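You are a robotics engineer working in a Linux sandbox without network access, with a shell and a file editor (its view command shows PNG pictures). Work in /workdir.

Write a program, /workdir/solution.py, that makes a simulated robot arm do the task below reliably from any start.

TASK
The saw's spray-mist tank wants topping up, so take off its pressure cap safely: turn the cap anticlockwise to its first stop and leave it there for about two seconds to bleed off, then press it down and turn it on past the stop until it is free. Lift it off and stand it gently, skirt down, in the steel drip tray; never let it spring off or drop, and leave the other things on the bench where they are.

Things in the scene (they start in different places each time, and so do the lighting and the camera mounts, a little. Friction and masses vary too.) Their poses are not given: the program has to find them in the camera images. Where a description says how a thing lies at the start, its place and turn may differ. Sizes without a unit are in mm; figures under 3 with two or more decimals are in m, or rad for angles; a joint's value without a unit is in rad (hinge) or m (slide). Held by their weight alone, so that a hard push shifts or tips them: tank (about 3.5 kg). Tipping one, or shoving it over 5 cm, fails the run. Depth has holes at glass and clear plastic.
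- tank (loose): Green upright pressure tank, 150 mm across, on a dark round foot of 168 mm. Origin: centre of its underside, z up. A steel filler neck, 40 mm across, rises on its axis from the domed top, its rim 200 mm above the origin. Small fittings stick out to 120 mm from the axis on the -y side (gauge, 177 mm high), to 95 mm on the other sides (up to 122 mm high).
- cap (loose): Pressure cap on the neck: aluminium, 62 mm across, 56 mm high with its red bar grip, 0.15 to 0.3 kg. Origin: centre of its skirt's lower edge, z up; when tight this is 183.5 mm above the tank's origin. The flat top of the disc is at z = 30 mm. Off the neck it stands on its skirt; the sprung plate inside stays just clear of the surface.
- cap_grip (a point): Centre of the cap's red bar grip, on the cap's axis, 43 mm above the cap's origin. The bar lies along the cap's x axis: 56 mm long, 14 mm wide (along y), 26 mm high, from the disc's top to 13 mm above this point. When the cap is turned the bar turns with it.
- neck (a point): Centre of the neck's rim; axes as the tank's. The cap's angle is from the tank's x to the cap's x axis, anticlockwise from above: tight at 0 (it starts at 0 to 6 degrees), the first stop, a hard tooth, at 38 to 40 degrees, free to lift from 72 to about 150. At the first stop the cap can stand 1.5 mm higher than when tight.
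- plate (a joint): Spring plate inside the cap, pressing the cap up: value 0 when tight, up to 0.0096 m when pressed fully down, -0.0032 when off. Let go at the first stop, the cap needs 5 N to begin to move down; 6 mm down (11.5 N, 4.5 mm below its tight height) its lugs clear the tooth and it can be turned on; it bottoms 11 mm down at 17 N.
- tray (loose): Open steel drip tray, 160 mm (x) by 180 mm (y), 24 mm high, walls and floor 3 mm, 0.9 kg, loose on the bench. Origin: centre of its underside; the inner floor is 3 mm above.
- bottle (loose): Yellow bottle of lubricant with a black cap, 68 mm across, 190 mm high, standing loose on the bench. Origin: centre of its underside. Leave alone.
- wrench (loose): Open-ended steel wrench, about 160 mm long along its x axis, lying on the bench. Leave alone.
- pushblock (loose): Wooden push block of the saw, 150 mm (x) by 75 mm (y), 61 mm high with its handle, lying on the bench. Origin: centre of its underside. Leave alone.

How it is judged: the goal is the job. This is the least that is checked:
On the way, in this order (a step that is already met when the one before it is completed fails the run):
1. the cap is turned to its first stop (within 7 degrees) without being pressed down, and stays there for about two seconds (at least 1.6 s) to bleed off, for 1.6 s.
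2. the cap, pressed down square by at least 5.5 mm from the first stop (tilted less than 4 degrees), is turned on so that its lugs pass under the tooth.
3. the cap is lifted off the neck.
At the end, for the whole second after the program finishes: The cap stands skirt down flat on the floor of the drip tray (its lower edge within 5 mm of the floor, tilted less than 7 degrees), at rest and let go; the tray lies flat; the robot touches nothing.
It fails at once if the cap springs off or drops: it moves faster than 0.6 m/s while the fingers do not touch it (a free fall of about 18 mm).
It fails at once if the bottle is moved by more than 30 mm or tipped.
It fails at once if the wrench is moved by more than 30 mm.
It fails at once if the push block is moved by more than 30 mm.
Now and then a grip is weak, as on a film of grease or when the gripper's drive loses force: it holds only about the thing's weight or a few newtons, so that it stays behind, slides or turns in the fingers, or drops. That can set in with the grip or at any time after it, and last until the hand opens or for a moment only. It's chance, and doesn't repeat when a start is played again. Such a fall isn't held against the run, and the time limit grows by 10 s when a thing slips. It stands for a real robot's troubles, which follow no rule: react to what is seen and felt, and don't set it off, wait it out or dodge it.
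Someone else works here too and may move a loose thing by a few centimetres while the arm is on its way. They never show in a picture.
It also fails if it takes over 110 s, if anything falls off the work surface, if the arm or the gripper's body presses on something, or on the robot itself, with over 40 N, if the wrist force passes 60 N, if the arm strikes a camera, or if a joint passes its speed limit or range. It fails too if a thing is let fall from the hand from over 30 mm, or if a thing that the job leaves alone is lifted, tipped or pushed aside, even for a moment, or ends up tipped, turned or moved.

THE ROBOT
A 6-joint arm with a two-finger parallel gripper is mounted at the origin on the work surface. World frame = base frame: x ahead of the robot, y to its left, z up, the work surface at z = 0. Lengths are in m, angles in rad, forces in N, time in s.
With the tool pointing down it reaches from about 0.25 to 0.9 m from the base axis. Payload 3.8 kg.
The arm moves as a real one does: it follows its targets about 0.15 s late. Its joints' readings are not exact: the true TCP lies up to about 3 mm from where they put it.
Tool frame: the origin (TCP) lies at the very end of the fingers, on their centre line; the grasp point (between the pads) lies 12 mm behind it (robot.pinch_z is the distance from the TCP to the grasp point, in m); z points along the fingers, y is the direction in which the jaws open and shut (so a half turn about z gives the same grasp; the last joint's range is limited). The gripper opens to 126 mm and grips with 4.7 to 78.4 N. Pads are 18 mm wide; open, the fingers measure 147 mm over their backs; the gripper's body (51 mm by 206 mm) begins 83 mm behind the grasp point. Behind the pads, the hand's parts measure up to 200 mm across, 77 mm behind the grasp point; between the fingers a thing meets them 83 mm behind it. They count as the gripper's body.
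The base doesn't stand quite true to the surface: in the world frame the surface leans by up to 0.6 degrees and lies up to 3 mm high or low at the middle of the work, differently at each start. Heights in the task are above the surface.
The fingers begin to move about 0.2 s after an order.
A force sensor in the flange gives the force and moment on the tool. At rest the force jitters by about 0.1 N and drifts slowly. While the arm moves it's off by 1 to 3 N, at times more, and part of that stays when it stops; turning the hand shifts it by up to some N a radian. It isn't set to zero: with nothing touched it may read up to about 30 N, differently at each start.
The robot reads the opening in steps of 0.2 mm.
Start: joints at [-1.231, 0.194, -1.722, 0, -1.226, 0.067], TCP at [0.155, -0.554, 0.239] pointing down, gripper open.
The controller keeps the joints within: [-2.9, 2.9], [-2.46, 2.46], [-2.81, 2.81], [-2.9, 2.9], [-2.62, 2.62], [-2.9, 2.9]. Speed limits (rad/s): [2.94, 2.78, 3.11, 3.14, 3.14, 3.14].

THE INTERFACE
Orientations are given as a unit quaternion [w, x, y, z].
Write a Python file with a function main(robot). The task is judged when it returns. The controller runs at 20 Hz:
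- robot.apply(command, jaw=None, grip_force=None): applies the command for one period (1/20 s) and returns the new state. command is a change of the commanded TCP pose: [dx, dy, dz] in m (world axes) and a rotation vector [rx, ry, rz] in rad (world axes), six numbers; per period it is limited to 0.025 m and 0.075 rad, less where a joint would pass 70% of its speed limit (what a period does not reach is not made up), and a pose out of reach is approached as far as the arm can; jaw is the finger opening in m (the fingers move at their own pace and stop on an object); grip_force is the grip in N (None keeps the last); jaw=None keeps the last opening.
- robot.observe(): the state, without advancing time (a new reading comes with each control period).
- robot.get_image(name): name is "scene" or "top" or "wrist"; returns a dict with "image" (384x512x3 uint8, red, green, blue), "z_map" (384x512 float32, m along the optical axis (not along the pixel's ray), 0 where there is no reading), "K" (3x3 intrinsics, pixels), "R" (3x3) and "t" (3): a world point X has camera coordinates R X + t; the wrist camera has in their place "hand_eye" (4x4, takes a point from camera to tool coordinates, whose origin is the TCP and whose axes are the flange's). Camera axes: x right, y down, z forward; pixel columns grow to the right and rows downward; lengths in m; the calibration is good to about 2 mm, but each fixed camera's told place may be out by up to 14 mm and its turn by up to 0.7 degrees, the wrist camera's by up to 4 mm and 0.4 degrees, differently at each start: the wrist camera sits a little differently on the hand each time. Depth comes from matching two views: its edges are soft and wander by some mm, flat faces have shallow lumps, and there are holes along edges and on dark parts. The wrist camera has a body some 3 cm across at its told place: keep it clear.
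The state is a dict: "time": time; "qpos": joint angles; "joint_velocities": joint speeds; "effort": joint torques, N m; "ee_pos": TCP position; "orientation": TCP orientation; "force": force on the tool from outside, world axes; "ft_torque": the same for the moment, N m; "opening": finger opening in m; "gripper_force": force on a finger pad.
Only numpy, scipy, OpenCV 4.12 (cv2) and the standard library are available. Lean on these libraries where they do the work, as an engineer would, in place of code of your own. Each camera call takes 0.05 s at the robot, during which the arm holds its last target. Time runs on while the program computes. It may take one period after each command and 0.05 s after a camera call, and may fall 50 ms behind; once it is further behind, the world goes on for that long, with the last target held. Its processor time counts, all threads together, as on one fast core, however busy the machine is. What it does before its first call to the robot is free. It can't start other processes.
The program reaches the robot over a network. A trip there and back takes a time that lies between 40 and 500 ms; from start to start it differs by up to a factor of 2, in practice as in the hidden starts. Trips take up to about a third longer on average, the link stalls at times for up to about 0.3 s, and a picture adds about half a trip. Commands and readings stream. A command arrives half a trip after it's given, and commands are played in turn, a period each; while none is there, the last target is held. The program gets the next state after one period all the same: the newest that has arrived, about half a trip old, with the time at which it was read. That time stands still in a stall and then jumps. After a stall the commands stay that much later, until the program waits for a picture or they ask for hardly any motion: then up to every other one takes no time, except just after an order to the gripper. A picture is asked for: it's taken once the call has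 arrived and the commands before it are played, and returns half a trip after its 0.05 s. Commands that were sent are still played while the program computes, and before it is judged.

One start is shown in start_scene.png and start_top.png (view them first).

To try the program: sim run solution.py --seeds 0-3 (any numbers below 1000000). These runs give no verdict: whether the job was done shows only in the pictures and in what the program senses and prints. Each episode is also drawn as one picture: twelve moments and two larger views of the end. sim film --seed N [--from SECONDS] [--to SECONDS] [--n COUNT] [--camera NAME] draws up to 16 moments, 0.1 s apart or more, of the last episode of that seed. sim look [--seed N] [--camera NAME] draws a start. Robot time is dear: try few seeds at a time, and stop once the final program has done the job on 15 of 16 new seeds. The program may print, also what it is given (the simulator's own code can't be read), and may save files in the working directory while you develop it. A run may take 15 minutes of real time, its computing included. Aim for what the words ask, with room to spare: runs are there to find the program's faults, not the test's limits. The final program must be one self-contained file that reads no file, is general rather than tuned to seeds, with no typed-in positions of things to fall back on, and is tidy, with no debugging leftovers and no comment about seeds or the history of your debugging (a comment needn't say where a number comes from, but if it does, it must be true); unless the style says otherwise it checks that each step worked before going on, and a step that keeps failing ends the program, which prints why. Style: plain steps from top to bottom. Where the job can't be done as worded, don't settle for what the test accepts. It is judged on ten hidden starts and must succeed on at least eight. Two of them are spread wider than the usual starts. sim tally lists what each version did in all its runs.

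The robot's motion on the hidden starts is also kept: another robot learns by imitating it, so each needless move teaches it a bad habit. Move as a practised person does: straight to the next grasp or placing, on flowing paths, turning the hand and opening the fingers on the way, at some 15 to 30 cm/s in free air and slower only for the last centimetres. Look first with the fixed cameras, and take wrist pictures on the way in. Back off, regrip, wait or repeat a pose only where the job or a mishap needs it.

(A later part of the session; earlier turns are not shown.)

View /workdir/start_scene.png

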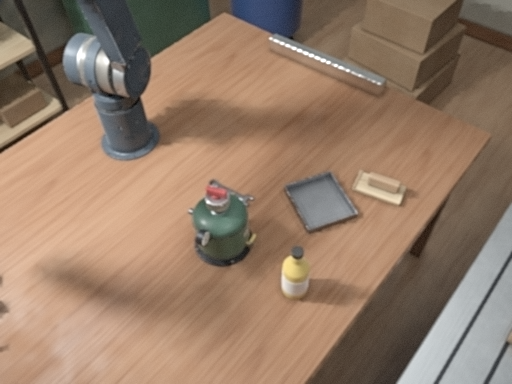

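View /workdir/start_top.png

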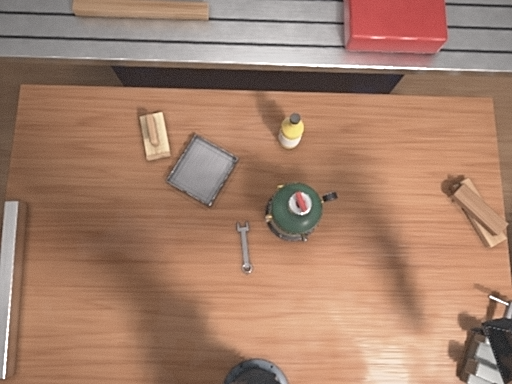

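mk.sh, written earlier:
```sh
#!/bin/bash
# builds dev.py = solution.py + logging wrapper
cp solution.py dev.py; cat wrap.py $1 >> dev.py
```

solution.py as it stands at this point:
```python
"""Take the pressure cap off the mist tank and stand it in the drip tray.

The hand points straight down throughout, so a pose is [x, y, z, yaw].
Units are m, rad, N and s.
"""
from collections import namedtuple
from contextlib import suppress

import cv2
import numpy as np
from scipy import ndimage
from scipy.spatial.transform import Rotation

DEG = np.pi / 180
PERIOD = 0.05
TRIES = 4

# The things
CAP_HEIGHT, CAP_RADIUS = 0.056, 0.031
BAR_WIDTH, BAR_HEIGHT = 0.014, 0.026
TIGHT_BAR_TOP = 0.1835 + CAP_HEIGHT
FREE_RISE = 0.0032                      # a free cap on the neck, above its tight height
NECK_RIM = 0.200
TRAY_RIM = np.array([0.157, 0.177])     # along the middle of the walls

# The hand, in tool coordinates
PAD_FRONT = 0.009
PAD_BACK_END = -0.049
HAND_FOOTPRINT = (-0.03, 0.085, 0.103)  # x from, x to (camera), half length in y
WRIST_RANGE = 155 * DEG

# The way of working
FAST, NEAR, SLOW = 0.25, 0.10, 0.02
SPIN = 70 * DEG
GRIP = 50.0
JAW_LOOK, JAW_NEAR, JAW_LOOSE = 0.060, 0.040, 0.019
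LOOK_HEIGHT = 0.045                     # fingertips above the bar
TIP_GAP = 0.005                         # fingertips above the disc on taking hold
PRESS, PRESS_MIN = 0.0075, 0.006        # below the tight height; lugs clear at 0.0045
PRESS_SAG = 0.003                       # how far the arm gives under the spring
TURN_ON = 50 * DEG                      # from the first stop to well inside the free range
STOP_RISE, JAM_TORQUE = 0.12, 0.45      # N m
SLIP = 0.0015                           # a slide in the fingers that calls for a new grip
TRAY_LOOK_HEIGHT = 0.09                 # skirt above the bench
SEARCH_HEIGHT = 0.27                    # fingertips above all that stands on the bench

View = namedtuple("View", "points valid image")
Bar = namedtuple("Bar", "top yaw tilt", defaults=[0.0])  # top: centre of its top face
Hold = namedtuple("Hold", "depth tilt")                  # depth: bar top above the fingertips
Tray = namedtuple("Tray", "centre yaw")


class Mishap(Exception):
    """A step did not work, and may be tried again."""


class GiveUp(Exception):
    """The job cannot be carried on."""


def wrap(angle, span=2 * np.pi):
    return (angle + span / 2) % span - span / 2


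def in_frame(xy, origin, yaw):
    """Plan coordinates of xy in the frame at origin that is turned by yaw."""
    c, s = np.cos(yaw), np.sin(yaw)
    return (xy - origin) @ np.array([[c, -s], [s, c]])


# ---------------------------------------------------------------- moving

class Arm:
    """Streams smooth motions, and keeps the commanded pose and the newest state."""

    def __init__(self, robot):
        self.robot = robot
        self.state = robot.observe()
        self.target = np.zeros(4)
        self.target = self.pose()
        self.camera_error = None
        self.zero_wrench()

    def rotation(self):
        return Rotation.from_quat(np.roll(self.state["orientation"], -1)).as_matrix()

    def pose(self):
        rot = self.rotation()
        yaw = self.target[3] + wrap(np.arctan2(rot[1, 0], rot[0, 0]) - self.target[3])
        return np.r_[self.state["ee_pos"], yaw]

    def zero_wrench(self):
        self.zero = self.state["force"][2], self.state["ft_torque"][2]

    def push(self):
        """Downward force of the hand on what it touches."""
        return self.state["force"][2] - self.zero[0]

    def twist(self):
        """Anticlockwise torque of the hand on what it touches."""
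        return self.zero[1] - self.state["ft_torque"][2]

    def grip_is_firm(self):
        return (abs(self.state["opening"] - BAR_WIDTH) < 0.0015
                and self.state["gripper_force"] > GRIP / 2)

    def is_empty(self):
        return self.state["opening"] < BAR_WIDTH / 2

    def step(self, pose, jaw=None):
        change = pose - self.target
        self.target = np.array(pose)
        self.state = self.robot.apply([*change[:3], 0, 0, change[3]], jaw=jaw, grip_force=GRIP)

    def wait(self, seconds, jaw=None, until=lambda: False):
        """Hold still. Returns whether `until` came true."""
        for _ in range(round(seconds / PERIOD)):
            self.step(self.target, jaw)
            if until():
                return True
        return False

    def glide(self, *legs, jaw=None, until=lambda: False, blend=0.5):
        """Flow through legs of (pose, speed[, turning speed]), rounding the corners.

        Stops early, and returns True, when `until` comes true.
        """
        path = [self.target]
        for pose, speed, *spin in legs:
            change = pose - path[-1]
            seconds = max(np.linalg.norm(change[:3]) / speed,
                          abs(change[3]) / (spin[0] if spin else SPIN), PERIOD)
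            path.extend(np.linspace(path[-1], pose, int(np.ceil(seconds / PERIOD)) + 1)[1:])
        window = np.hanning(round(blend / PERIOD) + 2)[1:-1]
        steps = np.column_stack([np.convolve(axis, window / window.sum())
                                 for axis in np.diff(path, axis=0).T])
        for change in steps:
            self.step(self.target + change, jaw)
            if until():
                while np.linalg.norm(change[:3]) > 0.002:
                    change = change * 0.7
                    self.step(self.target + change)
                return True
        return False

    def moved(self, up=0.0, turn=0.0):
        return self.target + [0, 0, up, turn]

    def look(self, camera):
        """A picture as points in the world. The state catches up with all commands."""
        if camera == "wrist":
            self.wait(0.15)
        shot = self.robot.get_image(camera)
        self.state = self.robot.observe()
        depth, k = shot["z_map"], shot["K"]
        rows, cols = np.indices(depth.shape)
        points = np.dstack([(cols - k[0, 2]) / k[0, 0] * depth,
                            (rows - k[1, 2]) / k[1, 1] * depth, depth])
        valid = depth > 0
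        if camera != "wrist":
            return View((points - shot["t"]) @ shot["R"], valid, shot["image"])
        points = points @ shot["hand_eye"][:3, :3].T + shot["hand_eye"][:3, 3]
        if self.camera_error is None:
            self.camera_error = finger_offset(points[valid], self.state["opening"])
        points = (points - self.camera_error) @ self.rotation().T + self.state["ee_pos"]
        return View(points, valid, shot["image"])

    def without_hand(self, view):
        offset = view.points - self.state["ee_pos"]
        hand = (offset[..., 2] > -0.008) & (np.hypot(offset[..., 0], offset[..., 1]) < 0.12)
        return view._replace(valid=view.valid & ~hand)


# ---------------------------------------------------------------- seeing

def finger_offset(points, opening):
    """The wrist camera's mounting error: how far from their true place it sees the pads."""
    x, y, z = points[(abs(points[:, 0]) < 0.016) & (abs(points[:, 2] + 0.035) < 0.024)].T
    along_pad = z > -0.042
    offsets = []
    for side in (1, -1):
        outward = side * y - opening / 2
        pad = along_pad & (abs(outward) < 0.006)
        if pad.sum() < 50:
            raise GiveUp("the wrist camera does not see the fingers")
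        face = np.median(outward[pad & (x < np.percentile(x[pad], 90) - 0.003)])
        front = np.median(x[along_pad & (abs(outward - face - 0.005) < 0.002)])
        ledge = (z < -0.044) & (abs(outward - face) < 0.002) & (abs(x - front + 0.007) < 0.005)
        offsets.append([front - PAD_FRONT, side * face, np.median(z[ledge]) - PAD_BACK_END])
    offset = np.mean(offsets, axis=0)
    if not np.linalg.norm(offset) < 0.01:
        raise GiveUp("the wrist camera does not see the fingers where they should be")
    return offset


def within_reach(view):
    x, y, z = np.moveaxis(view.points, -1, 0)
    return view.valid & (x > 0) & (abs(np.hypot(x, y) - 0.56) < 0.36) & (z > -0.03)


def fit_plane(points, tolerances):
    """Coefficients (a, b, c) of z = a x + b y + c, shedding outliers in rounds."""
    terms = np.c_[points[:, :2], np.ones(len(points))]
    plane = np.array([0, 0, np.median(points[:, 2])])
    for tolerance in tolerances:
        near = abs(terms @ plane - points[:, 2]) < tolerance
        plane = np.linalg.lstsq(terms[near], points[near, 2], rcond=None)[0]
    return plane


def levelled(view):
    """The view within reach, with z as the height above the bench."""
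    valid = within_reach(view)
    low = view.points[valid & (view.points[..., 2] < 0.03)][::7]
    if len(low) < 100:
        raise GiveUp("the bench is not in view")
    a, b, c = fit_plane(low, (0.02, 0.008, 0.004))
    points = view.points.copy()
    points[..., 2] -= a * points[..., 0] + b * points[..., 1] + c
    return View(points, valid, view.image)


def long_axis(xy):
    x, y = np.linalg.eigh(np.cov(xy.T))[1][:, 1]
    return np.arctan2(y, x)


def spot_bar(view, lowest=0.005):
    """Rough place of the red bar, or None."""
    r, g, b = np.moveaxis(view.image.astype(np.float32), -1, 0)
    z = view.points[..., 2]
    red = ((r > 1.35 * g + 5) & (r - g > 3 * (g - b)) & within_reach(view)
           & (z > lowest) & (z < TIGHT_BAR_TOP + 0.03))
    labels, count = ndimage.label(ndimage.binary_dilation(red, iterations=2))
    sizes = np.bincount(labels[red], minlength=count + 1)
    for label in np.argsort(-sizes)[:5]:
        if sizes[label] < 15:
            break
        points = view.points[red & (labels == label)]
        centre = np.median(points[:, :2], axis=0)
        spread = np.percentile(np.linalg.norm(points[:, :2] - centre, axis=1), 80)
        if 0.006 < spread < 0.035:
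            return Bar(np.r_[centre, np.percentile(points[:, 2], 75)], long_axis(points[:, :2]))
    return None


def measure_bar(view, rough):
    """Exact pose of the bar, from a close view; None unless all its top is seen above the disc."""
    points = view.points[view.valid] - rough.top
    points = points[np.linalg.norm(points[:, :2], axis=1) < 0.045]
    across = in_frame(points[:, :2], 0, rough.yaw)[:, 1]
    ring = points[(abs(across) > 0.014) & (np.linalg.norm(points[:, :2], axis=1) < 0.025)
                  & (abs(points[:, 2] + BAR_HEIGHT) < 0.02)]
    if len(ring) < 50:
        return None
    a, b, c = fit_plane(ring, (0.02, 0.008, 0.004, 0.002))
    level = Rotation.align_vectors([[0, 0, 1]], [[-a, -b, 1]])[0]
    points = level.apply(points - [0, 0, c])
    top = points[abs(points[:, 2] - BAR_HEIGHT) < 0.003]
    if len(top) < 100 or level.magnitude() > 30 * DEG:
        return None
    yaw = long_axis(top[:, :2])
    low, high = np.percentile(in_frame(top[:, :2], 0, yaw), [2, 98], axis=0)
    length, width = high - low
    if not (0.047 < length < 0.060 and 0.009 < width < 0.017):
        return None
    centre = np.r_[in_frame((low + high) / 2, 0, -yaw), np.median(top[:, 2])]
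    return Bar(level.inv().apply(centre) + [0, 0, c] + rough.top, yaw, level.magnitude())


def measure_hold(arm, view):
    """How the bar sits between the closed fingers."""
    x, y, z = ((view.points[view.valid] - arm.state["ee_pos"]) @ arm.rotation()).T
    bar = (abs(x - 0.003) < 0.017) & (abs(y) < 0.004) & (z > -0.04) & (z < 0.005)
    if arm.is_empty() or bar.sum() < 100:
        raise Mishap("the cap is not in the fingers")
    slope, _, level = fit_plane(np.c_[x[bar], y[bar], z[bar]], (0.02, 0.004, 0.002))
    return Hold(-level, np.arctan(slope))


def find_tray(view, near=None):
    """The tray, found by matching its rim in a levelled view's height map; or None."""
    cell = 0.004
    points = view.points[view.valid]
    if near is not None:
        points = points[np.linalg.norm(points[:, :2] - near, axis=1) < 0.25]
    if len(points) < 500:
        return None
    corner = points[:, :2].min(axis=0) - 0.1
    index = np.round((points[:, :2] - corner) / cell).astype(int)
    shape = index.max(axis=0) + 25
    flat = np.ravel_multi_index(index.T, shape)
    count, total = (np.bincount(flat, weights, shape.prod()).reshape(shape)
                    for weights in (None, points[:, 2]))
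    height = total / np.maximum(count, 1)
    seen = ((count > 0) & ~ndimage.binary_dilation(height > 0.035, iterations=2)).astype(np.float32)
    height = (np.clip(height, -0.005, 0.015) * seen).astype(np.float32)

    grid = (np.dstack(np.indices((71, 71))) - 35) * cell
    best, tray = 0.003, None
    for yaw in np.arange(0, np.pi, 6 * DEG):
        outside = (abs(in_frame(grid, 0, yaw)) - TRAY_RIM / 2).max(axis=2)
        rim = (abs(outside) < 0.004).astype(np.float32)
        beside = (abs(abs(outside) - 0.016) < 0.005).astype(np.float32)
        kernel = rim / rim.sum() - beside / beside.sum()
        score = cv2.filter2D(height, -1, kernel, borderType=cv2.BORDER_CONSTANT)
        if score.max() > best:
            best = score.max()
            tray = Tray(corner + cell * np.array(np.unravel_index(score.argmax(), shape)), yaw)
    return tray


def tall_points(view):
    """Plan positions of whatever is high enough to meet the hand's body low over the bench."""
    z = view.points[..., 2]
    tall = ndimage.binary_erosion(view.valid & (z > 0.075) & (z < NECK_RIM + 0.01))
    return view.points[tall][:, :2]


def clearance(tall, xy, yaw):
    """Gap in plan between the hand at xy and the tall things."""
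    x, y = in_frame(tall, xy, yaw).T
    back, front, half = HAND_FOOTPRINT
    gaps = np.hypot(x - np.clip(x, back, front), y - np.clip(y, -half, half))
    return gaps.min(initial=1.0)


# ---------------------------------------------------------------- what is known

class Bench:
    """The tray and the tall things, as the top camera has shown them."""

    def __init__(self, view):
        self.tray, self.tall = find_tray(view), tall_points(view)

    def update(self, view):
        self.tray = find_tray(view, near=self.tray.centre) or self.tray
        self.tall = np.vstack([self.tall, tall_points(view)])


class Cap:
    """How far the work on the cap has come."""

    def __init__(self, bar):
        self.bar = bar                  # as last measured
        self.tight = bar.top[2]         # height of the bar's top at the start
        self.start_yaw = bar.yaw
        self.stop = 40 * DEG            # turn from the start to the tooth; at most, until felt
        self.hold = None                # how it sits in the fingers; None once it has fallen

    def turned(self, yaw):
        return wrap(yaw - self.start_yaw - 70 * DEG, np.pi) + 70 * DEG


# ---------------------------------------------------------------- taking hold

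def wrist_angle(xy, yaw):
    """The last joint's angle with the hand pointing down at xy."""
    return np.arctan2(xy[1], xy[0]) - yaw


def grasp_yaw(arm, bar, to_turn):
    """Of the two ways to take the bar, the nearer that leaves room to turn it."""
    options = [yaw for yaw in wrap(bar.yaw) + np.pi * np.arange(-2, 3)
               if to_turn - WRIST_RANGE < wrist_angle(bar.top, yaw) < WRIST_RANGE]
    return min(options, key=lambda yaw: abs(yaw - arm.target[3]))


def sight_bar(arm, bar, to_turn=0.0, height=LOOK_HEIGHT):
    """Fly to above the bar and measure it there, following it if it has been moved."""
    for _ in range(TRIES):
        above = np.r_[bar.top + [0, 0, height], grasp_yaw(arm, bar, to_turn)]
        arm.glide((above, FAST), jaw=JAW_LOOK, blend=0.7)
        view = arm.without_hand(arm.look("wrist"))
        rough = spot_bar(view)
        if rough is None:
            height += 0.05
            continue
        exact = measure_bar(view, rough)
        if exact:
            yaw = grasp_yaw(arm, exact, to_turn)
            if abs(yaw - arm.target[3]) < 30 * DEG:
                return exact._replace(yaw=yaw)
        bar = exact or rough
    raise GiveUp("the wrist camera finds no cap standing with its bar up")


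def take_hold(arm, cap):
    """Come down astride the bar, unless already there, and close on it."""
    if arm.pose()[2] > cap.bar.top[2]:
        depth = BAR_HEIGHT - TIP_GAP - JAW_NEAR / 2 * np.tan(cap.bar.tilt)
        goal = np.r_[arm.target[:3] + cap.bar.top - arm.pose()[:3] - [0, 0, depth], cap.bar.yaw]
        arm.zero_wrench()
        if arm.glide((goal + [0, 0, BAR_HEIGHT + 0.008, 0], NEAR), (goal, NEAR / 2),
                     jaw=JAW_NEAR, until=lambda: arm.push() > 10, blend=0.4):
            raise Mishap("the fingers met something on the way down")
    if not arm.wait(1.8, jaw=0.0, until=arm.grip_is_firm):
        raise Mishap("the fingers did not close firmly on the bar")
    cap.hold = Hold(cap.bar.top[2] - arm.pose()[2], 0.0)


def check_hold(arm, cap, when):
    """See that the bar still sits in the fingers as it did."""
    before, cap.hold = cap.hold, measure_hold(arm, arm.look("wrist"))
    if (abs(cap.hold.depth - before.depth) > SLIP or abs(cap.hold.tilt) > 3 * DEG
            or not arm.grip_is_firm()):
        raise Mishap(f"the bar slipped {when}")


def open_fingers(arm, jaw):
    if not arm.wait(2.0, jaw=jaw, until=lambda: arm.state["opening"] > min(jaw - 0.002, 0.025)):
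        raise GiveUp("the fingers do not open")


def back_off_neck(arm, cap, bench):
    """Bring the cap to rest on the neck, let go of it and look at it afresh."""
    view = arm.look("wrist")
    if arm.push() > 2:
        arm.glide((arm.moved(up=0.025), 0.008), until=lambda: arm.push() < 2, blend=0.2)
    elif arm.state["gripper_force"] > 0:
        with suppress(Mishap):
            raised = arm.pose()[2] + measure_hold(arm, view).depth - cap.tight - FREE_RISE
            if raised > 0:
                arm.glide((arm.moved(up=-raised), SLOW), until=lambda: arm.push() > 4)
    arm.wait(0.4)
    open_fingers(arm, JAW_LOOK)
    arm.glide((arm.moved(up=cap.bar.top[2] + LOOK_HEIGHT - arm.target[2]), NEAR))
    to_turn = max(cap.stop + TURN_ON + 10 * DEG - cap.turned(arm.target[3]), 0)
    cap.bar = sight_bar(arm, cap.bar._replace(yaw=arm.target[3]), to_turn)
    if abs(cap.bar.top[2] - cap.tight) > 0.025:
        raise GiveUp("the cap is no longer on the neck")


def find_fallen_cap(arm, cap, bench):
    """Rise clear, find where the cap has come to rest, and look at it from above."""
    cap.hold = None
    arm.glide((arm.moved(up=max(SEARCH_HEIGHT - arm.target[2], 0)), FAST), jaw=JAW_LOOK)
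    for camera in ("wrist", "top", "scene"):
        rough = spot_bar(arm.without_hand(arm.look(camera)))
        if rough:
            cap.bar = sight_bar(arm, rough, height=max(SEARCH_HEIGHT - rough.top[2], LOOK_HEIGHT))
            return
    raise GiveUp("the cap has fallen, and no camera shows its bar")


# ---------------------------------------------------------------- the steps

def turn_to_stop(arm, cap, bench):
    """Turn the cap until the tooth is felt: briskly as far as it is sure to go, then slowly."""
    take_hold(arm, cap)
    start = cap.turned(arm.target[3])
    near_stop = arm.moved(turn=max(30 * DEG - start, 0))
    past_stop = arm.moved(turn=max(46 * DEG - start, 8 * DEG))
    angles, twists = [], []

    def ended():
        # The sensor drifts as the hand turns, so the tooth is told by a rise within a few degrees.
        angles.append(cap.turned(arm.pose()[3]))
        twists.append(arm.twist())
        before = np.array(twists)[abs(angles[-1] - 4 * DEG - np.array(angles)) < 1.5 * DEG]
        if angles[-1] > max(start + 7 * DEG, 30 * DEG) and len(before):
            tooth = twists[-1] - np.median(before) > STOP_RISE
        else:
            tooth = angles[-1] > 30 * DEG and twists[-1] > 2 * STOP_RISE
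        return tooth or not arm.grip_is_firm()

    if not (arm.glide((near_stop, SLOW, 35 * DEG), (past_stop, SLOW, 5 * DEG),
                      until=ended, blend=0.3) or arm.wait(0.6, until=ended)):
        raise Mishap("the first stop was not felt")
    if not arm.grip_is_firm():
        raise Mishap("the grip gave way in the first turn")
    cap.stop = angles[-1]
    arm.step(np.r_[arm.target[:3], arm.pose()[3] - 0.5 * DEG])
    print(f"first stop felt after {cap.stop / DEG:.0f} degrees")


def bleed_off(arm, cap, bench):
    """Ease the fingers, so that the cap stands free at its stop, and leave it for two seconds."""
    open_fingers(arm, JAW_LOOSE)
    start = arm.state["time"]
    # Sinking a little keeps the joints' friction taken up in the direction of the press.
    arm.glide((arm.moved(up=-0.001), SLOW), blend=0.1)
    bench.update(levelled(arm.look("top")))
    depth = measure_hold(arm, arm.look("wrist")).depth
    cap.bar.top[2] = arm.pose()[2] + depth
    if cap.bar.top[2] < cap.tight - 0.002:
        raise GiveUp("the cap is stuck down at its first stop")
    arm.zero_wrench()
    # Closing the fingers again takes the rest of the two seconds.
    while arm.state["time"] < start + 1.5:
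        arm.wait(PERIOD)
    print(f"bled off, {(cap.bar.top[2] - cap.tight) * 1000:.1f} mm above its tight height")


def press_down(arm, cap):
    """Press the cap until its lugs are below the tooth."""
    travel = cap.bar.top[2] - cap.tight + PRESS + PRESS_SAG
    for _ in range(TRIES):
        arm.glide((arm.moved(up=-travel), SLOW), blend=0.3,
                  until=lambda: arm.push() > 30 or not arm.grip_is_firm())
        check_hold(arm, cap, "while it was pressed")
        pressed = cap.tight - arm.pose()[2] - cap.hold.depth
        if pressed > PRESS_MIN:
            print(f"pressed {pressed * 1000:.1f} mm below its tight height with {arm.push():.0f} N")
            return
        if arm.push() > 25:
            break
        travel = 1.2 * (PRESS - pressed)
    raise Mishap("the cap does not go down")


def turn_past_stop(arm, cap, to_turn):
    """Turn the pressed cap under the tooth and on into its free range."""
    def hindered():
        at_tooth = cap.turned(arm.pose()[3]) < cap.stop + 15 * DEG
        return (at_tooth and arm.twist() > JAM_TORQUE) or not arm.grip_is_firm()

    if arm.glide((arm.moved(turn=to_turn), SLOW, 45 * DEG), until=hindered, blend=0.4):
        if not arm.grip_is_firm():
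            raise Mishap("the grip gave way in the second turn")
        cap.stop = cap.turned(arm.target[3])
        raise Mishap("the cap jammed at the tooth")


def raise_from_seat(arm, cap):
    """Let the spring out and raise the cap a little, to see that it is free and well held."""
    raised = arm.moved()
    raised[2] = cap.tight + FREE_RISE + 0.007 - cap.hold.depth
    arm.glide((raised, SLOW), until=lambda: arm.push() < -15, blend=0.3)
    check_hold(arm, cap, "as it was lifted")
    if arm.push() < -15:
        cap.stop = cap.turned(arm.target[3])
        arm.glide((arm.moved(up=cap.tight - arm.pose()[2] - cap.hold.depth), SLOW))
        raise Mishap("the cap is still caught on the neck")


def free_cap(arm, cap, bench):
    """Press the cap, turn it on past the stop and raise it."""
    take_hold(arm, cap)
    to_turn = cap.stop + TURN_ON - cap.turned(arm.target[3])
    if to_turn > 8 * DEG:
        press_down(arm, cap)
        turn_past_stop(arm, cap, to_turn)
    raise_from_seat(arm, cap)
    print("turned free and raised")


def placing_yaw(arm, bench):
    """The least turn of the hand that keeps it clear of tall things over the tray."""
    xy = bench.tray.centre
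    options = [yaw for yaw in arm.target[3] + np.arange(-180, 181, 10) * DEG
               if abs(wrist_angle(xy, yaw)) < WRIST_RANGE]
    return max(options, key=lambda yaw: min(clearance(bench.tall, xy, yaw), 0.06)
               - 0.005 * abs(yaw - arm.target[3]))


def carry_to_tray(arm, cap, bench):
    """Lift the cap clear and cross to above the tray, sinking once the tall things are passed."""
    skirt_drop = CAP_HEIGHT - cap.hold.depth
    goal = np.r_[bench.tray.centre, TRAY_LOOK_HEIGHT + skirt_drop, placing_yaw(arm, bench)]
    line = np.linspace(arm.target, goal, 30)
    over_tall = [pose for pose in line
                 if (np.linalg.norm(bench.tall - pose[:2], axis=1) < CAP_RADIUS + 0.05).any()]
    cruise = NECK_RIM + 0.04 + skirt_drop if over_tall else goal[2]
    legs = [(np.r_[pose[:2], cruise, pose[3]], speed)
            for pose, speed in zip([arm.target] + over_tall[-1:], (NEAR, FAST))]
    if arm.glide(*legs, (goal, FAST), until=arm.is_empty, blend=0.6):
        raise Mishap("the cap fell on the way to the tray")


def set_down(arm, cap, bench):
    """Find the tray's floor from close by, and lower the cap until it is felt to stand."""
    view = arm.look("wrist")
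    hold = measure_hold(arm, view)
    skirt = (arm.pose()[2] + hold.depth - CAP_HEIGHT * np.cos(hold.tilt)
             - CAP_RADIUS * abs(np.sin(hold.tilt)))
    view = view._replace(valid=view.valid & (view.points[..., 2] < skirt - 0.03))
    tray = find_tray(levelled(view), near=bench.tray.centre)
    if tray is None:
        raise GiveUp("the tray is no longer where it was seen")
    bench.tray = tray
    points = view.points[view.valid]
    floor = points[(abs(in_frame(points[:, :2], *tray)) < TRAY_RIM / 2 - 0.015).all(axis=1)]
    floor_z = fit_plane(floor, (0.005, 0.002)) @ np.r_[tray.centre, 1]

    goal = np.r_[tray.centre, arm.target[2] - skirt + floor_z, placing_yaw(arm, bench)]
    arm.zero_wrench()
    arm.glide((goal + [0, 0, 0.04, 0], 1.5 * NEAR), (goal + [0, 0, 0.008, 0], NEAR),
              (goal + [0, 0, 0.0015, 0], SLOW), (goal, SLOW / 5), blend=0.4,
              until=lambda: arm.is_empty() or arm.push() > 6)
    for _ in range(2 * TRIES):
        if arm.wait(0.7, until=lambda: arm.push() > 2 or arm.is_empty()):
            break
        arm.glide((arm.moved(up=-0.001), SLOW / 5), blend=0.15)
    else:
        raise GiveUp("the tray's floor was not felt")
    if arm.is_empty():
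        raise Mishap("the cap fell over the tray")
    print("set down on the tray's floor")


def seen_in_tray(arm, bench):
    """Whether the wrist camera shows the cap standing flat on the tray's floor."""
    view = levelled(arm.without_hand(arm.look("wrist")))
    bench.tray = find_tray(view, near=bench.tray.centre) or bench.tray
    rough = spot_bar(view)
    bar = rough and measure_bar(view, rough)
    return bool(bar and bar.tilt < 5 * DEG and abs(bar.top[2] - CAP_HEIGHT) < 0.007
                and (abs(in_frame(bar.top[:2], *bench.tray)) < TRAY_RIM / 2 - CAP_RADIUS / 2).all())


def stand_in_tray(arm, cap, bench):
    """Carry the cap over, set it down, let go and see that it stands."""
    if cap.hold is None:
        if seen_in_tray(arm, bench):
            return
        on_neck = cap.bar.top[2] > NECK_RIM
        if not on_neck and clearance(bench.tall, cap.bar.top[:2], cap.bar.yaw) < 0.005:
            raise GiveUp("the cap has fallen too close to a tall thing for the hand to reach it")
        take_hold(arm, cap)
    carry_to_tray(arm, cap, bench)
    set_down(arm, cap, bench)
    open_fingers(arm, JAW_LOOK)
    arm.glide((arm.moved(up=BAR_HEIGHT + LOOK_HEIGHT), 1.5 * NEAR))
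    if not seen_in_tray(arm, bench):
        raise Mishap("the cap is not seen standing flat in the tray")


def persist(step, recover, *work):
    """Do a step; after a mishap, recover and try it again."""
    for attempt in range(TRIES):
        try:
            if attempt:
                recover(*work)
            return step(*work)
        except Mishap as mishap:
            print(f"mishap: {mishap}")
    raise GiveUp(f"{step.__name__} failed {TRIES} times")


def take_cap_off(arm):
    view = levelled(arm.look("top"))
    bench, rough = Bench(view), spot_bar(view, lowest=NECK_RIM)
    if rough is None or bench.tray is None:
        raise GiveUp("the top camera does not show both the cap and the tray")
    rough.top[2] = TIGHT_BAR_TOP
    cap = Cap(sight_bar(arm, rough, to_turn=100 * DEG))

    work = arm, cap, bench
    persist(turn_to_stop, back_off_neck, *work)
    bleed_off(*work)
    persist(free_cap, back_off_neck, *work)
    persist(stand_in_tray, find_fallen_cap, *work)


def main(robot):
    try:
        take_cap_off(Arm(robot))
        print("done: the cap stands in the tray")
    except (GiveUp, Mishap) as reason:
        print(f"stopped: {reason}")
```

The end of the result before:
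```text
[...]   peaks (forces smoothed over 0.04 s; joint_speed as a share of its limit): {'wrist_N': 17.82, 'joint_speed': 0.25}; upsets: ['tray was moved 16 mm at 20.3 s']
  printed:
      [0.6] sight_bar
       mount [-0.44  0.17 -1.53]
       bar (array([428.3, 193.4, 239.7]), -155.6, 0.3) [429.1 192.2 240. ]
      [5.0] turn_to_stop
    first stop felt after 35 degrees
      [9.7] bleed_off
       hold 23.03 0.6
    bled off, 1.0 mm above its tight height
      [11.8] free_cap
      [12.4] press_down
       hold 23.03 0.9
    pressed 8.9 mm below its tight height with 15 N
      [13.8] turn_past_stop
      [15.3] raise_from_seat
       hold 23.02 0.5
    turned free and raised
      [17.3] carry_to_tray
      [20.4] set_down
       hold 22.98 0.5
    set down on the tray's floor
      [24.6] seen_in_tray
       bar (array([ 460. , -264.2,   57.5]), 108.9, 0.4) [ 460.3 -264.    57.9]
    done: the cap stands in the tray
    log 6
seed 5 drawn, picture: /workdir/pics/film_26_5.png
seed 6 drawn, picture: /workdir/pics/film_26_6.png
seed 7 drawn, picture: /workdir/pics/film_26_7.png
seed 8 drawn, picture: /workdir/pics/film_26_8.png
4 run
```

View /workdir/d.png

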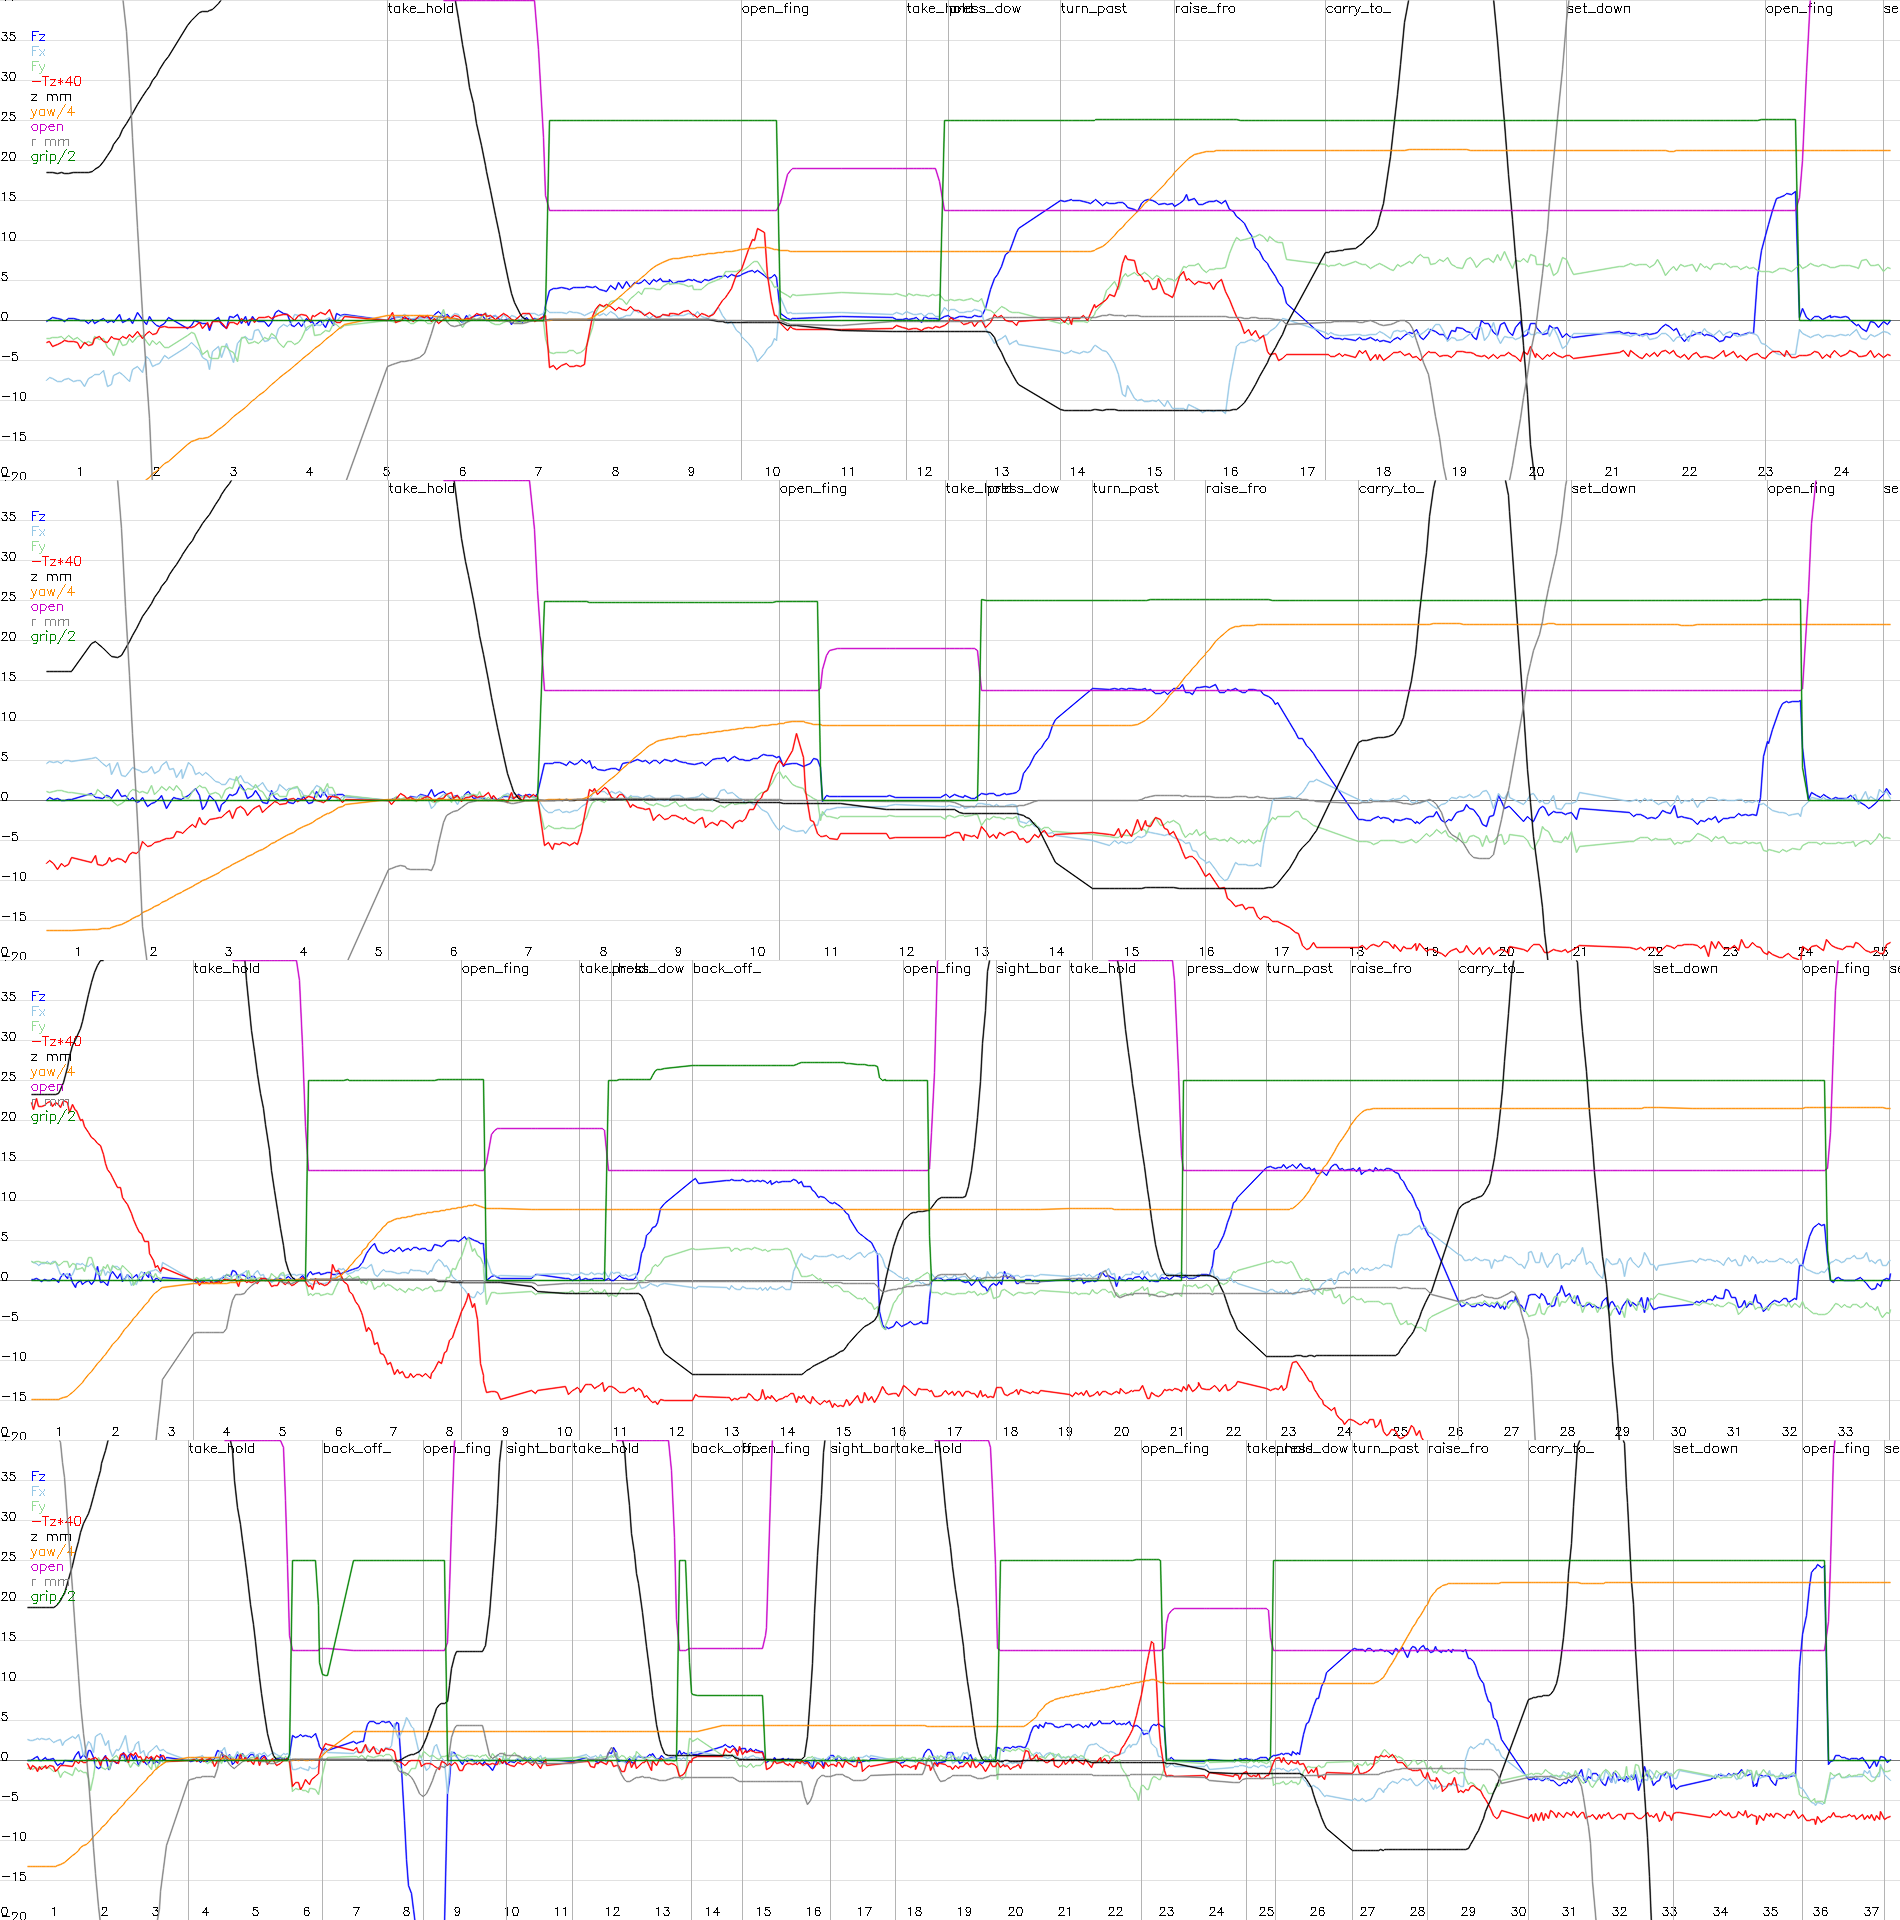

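```bash
cd /workdir; cat > v9.py <<'E'
import pickle,sys,numpy as np
for k in sys.argv[1:]:
    log,pics=pickle.load(open('logs/%03d.pkl'%int(k),'rb'))
    p0=log[0][2]['ee_pos']; L=[l for l in log if l[0]=='set_down']; i=max(i for i,l in enumerate(log) if l[0]=='set_down')
    s0=[p for p in pics if p[0]=='set_down'][-1][3]; off=s0['ee_pos'][2]-L[2][1][2]
    print('LOG',k,'off vs start',round((off-p0[2])*1e3,2))
    print(' '.join('[%.2f|%.2f|%.0f]'%((c[2]+off)*1e3,s['ee_pos'][2]*1e3,s['force'][2]-s0['force'][2]) for n,c,s in log[i-36:i+10:2]))
E
python3 v9.py 3 4 5 6 7 8 9
```

```text
LOG 3 off vs start 1.19
[118.23|123.13|0] [108.08|123.13|0] [95.57|123.12|0] [83.58|123.12|0] [73.03|123.11|1] [63.63|118.69|1] [55.04|111.34|1] [48.92|103.47|1] [45.92|94.53|-0] [44.36|79.45|0] [42.91|68.53|-1] [41.47|59.50|-1] [40.31|54.68|-0] [39.74|50.66|-0] [39.63|44.90|-0] [39.63|43.48|0] [39.63|42.27|-0] [39.63|41.28|0] [39.63|39.76|6] [39.63|39.70|13] [39.63|39.70|13] [39.63|39.70|13] [39.63|39.70|13]
LOG 4 off vs start 0.81
[124.41|125.14|0] [119.18|125.01|0] [108.53|124.93|0] [95.43|124.85|-0] [82.94|124.21|0] [72.16|121.42|1] [62.71|113.20|1] [54.12|101.68|0] [48.00|88.78|-0] [44.99|75.26|-1] [43.44|65.67|-0] [41.99|56.36|-0] [40.55|49.47|0] [39.39|45.40|0] [38.82|43.71|1] [38.71|42.54|0] [38.71|41.22|0] [38.71|40.13|0] [38.71|38.79|6] [38.71|38.74|10] [38.71|38.74|10] [38.71|38.74|10] [38.71|38.74|10]
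LOG 5 off vs start 0.98
[127.20|132.26|-1] [126.33|126.87|-0] [121.56|126.68|-0] [111.84|126.60|-0] [99.84|126.20|-0] [87.89|124.09|0] [76.92|119.14|1] [67.17|111.65|0] [58.08|96.12|1] [50.49|84.72|-0] [46.02|71.59|-1] [44.01|62.36|-0] [42.56|55.32|1] [41.10|48.23|-0] [39.75|44.85|-0] [38.87|43.25|0] [38.57|42.01|0] [38.56|40.49|0] [38.56|39.19|4] [38.56|38.96|16] [38.56|38.96|16] [38.56|38.96|16] [38.56|38.95|16]
LOG 6 off vs start 1.99
[124.10|124.61|-0] [119.34|124.35|-0] [109.65|124.18|-0] [97.68|124.08|-0] [85.76|123.36|-0] [74.81|120.94|1] [65.06|111.93|1] [55.97|99.67|1] [48.30|86.66|-1] [43.58|74.99|-0] [41.20|65.41|0] [39.45|57.87|-0] [38.18|50.40|-0] [37.50|43.38|-1] [37.11|40.67|-1] [36.76|39.37|-0] [36.53|37.92|-0] [36.46|37.02|-0] [36.45|36.80|10] [36.45|36.76|14] [36.45|36.74|17] [36.45|36.74|17] [36.45|36.74|17]
LOG 7 off vs start 0.79
[123.35|123.74|0] [120.69|123.83|0] [112.67|123.37|-0] [100.42|122.93|-0] [87.51|122.72|-0] [75.90|121.44|0] [65.94|117.26|1] [56.84|106.76|-0] [49.16|92.23|-0] [44.45|79.54|-1] [42.06|68.89|-1] [40.31|60.47|-0] [39.04|52.32|-1] [38.37|45.78|-0] [37.97|42.51|-0] [37.62|40.92|0] [37.40|39.62|0] [37.32|38.59|0] [37.31|38.13|7] [37.31|38.09|9] [37.31|38.03|13] [37.31|38.00|14] [37.31|38.01|14]
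LOG 8 off vs start 0.8
[123.17|125.70|-0] [114.93|125.64|-0] [102.36|125.61|-0] [89.12|125.46|0] [77.30|124.19|-0] [67.27|120.34|1] [58.17|108.37|0] [50.49|90.86|-1] [45.78|76.98|-0] [43.40|67.12|-1] [41.64|59.28|1] [40.37|52.07|-1] [39.70|46.54|-1] [39.30|43.66|-0] [38.95|41.96|-0] [38.73|40.62|-0] [38.65|39.76|-0] [38.65|39.13|0] [38.65|38.82|4] [38.65|38.78|6] [38.65|38.75|8] [38.65|38.74|9] [38.65|38.74|9]
LOG 9 off vs start 1.98
[124.19|123.89|-0] [121.48|123.72|-0] [113.29|123.60|0] [100.79|123.53|-0] [87.64|122.98|0] [75.87|119.81|0] [65.85|112.50|1] [56.75|102.50|0] [49.07|86.85|0] [44.36|74.03|-1] [41.98|68.51|0] [40.23|58.25|0] [38.95|51.35|-0] [38.28|45.30|-1] [37.88|41.72|-0] [37.53|39.93|-0] [37.31|39.09|0] [37.23|38.00|0] [37.23|37.67|14] [37.23|37.65|20] [37.23|37.63|25] [37.23|37.63|26] [37.23|37.62|26]
```

```bash
cd /workdir; python3 - <<'E'
s=open('solution.py').read()
def rep(a,b):
    global s
    assert s.count(a)==1,a
    s=s.replace(a,b)
def between(a,b,new):
    global s
    i=s.index(a); j=s.index(b,i); s=s[:i]+new+s[j:]
rep('GRIP = 50.0\n','GRIP, LIGHT_GRIP = 50.0, 5.0            # the light grip slides before forces build up\n')
rep('TIP_GAP = 0.005 ','TIP_GAP = 0.006 ')
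rep('SLIP = 0.0015 ','SLIP = 0.0013 ')
rep('PRESS_SAG = 0.003 ','PRESS_SAG = 0.0025')
rep('        self.camera_error = None\n','        self.grip = GRIP\n        self.camera_error = None\n')
rep('''        self.state = self.robot.apply([*change[:3], 0, 0, change[3]], jaw=jaw, grip_force=GRIP)
''','''        self.state = self.robot.apply([*change[:3], 0, 0, change[3]], jaw=jaw, grip_force=self.grip)
''')
between('    def grip_is_firm','    def is_empty','''    def bar_is_square(self):
        """Whether the pads lie flat on the bar; one that turns in them prises them apart."""
        return abs(self.state["opening"] - BAR_WIDTH) < 0.0015

    def grip_is_firm(self):
        return self.bar_is_square() and self.state["gripper_force"] > GRIP / 2

''')
rep('''def open_fingers(arm, jaw):
''','''def open_fingers(arm, jaw):
    arm.grip = GRIP
''')
between('def open_fingers','def back_off_neck','''def open_fingers(arm, jaw):
    if not arm.wait(2.0, jaw=jaw, until=lambda: arm.state["opening"] > min(jaw - 0.002, 0.025)):
        raise GiveUp("the fingers do not open")
    arm.grip = GRIP


''')
rep('''    if arm.push() > 2:
        arm.glide((arm.moved(up=0.025), 0.008), until=lambda: arm.push() < 2, blend=0.2)
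''','''    # Up to the first stop the lugs take the spring's preload; past it the cap could jump.
    safe_push = 6 if cap.turned(arm.pose()[3]) < cap.stop + 3 * DEG else 2
    if arm.push() > safe_push:
        arm.grip = LIGHT_GRIP
        arm.glide((arm.moved(up=0.025), SLOW / 2), until=lambda: arm.push() < safe_push, blend=0.2)
''')
rep('''        return tooth or not arm.grip_is_firm()''','''        return tooth or not arm.bar_is_square()''')
rep('''    if not arm.grip_is_firm():
        raise Mishap("the grip gave way in the first turn")''','''    if not arm.bar_is_square():
        raise Mishap("the bar turned in the fingers")''')
rep('''        arm.glide((arm.moved(up=-travel), SLOW), blend=0.3,
                  until=lambda: arm.push() > 30 or not arm.grip_is_firm())
''','''        arm.glide((arm.moved(up=-travel), SLOW), until=lambda: arm.push() > 30, blend=0.3)
''')
rep('JAM_TORQUE) or not arm.grip_is_firm()','JAM_TORQUE) or not arm.bar_is_square()')
rep('''        if not arm.grip_is_firm():
            raise Mishap("the grip gave way in the second turn")''','''        if not arm.bar_is_square():
            raise Mishap("the bar turned in the fingers")''')
between('    arm.glide((goal + [0, 0, 0.04, 0]','    if arm.is_empty():\n        raise Mishap("the cap fell over','''
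    def landed():
        return arm.push() > 2.5 or arm.is_empty()

    arm.glide((goal + [0, 0, 0.04, 0], 1.5 * NEAR), (goal + [0, 0, 0.008, 0], NEAR),
              (goal + [0, 0, 0.002, 0], SLOW), blend=0.4,
              until=lambda: arm.push() > 6 or arm.is_empty())
    arm.grip = LIGHT_GRIP
    if not (arm.glide((arm.moved(up=-0.002), SLOW / 4), blend=0.1) or arm.wait(0.6, until=landed)
            or arm.glide((arm.moved(up=-0.008), SLOW / 8), until=landed, blend=0.1)):
        raise GiveUp("the tray's floor was not felt")
''')
rep('''    if not (arm.glide((arm.moved(up=-0.002), SLOW / 4), blend=0.1) or arm.wait(0.6, until=landed)
            or arm.glide((arm.moved(up=-0.008), SLOW / 8), until=landed, blend=0.1)):
''','''    if not (arm.glide((arm.moved(up=-0.002), SLOW / 4), (arm.moved(up=-0.01), SLOW / 10),
                      until=landed, blend=0.1)):
''')
rep('''    if not (arm.glide((arm.moved(up=-0.002), SLOW / 4), (arm.moved(up=-0.01), SLOW / 10),
                      until=landed, blend=0.1)):
''','''    if not arm.glide((arm.moved(up=-0.0015), SLOW / 4), (arm.moved(up=-0.01), SLOW / 10),
                     until=landed, blend=0.1):
''')
rep('''    cap.hold = None
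    arm.glide''','''    cap.hold, arm.grip = None, GRIP
    arm.glide''')
open('solution.py','w').write(s)
E
cat > inj_drop.py <<'E'
_n=[0]; _at=[None]
def _h(s,jaw,g):
    if _at[0] is None: _at[0]=[30,40,52][len(os.listdir('logs'))%3] if 0 else int(np.random.default_rng(int(abs(s.r.observe()['force'][0])*1000)).integers(24,58)); print('inject at tick',_at[0])
    if _cur[0]=='carry_to_tray':
        _n[0]+=1
        if _at[0]<=_n[0]<_at[0]+5: return .017,g
        if _n[0]==_at[0]+5: return 0.,g
    return jaw,g
HOOK[0]=_h
E
./mk.sh inj_drop.py; sim run dev.py --seeds 9-12 | grep -v "^ *\[.*\(open_f\|take_h\)"
```

```text
seed 9: ran (27.78 s, 0.39 s of it while the program computed)
  peaks (forces smoothed over 0.04 s; joint_speed as a share of its limit): {'wrist_N': 28.03, 'joint_speed': 0.42}; upsets: ['tray was moved 22 mm at 20.9 s']
  printed:
      [0.6] sight_bar
    inject at tick 55
       mount [ 0.66  3.2  -1.52]
       bar (array([ 433. , -217.8,  239.5]), -156.5, 0.7) [ 432.2 -217.2  239.9]
      [3.9] turn_to_stop
    first stop felt after 37 degrees
      [9.3] bleed_off
       hold 23.94 -0.4
    bled off, 2.5 mm above its tight height
      [11.7] free_cap
      [12.5] press_down
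       hold 24.06 -0.5
    pressed 7.7 mm below its tight height with 25 N
      [14.2] turn_past_stop
      [15.7] raise_from_seat
       hold 23.92 -0.7
    turned free and raised
      [17.7] carry_to_tray
      [21.0] set_down
    mishap: the cap is not in the fingers
      [21.9] find_fallen_cap
      [23.8] sight_bar
       bar (array([579.6, 264.7,  58.6]), 113.4, 0.6) [579.1 263.9  59. ]
      [25.4] seen_in_tray
       bar (array([579.4, 264.6,  58. ]), 112.9, 0.4) [579.1 263.8  58.5]
    done: the cap stands in the tray
    log 11
seed 10: ran (30.84 s, 0.27 s of it while the program computed)
  peaks (forces smoothed over 0.04 s; joint_speed as a share of its limit): {'wrist_N': 16.35, 'joint_speed': 0.38}
  printed:
      [0.5] sight_bar
    inject at tick 31
       mount [-1.99 -1.2   1.44]
       bar (array([601.7, 118.1, 241.1]), 155.5, 0.7) [601.9 117.  241.4]
      [5.2] turn_to_stop
    first stop felt after 35 degrees
      [9.8] bleed_off
       hold 22.82 0.3
    bled off, 1.3 mm above its tight height
      [11.9] free_cap
      [12.5] press_down
       hold 22.81 0.5
    pressed 7.0 mm below its tight height with 13 N
      [14.0] turn_past_stop
      [15.5] raise_from_seat
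       hold 22.73 0.1
    turned free and raised
      [17.4] carry_to_tray
    mishap: the cap fell on the way to the tray
      [20.0] find_fallen_cap
      [21.7] sight_bar
       bar None [539.4 -23.9  57.1]
       bar None [538.3 -24.6  57.2]
       bar None [538.3 -24.5  57.6]
       bar None [538.5 -24.1  57.5]
    stopped: the wrist camera finds no cap standing with its bar up
    log 12
seed 11: ran (38.76 s, 0.57 s of it while the program computed)
  peaks (forces smoothed over 0.04 s; joint_speed as a share of its limit): {'wrist_N': 13.82, 'joint_speed': 0.28}
  printed:
      [0.5] sight_bar
    inject at tick 37
       mount [-2.95  2.64  1.18]
       bar (array([383.5, 223.2, 234.7]), 146.1, 0.2) [383.4 221.4 235. ]
      [5.2] turn_to_stop
    first stop felt after 36 degrees
      [10.2] bleed_off
       hold 22.74 -0.5
    bled off, 1.2 mm above its tight height
      [12.3] free_cap
      [12.9] press_down
       hold 23.01 -0.4
    pressed 6.9 mm below its tight height with 12 N
      [14.4] turn_past_stop
      [15.9] raise_from_seat
       hold 23.02 -0.4
    turned free and raised
      [17.9] carry_to_tray
    mishap: the cap fell on the way to the tray
      [21.0] find_fallen_cap
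      [22.8] sight_bar
       bar (array([494.2, -40.1,  51.6]), 52.5, 0.5) [494.7 -40.4  51.9]
      [25.0] seen_in_tray
       bar (array([494.6, -39.8,  55.3]), 53.0, 1.0) [495.4 -39.6  55.6]
      [29.6] carry_to_tray
      [32.1] set_down
       hold 21.14 0.0
    set down on the tray's floor
      [36.5] seen_in_tray
       bar (array([ 570.4, -254.4,   57.9]), 52.2, 0.5) [ 571.2 -254.4   58.2]
    done: the cap stands in the tray
    log 13
seed 12: ran (24.82 s, 0.39 s of it while the program computed)
  peaks (forces smoothed over 0.04 s; joint_speed as a share of its limit): {'wrist_N': 13.67, 'joint_speed': 0.25}
  printed:
      [0.5] sight_bar
    inject at tick 50
       mount [ 1.48  1.08 -2.37]
       bar (array([ 427.4, -183.6,  241. ]), 155.2, 0.8) [ 428.3 -184.2  241.3]
      [3.6] turn_to_stop
    first stop felt after 38 degrees
      [8.8] bleed_off
       hold 21.81 -0.4
    bled off, 1.0 mm above its tight height
      [10.8] free_cap
      [11.4] press_down
       hold 22.34 -0.2
    pressed 7.6 mm below its tight height with 13 N
      [12.8] turn_past_stop
      [14.3] raise_from_seat
       hold 22.26 -0.4
    turned free and raised
      [16.2] carry_to_tray
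      [19.1] set_down
    mishap: the cap is not in the fingers
      [19.6] find_fallen_cap
      [21.3] sight_bar
       bar (array([594.5, 215. ,  59.6]), 65.8, 0.9) [595. 214.  60.]
      [22.7] seen_in_tray
       bar (array([594.7, 214.2,  58.1]), 65.6, 0.8) [595.1 214.2  58.3]
    done: the cap stands in the tray
    log 10
seed 9 drawn, picture: /workdir/pics/film_30_9.png
seed 10 drawn, picture: /workdir/pics/film_30_10.png
seed 11 drawn, picture: /workdir/pics/film_30_11.png
seed 12 drawn, picture: /workdir/pics/film_30_12.png
4 run
```

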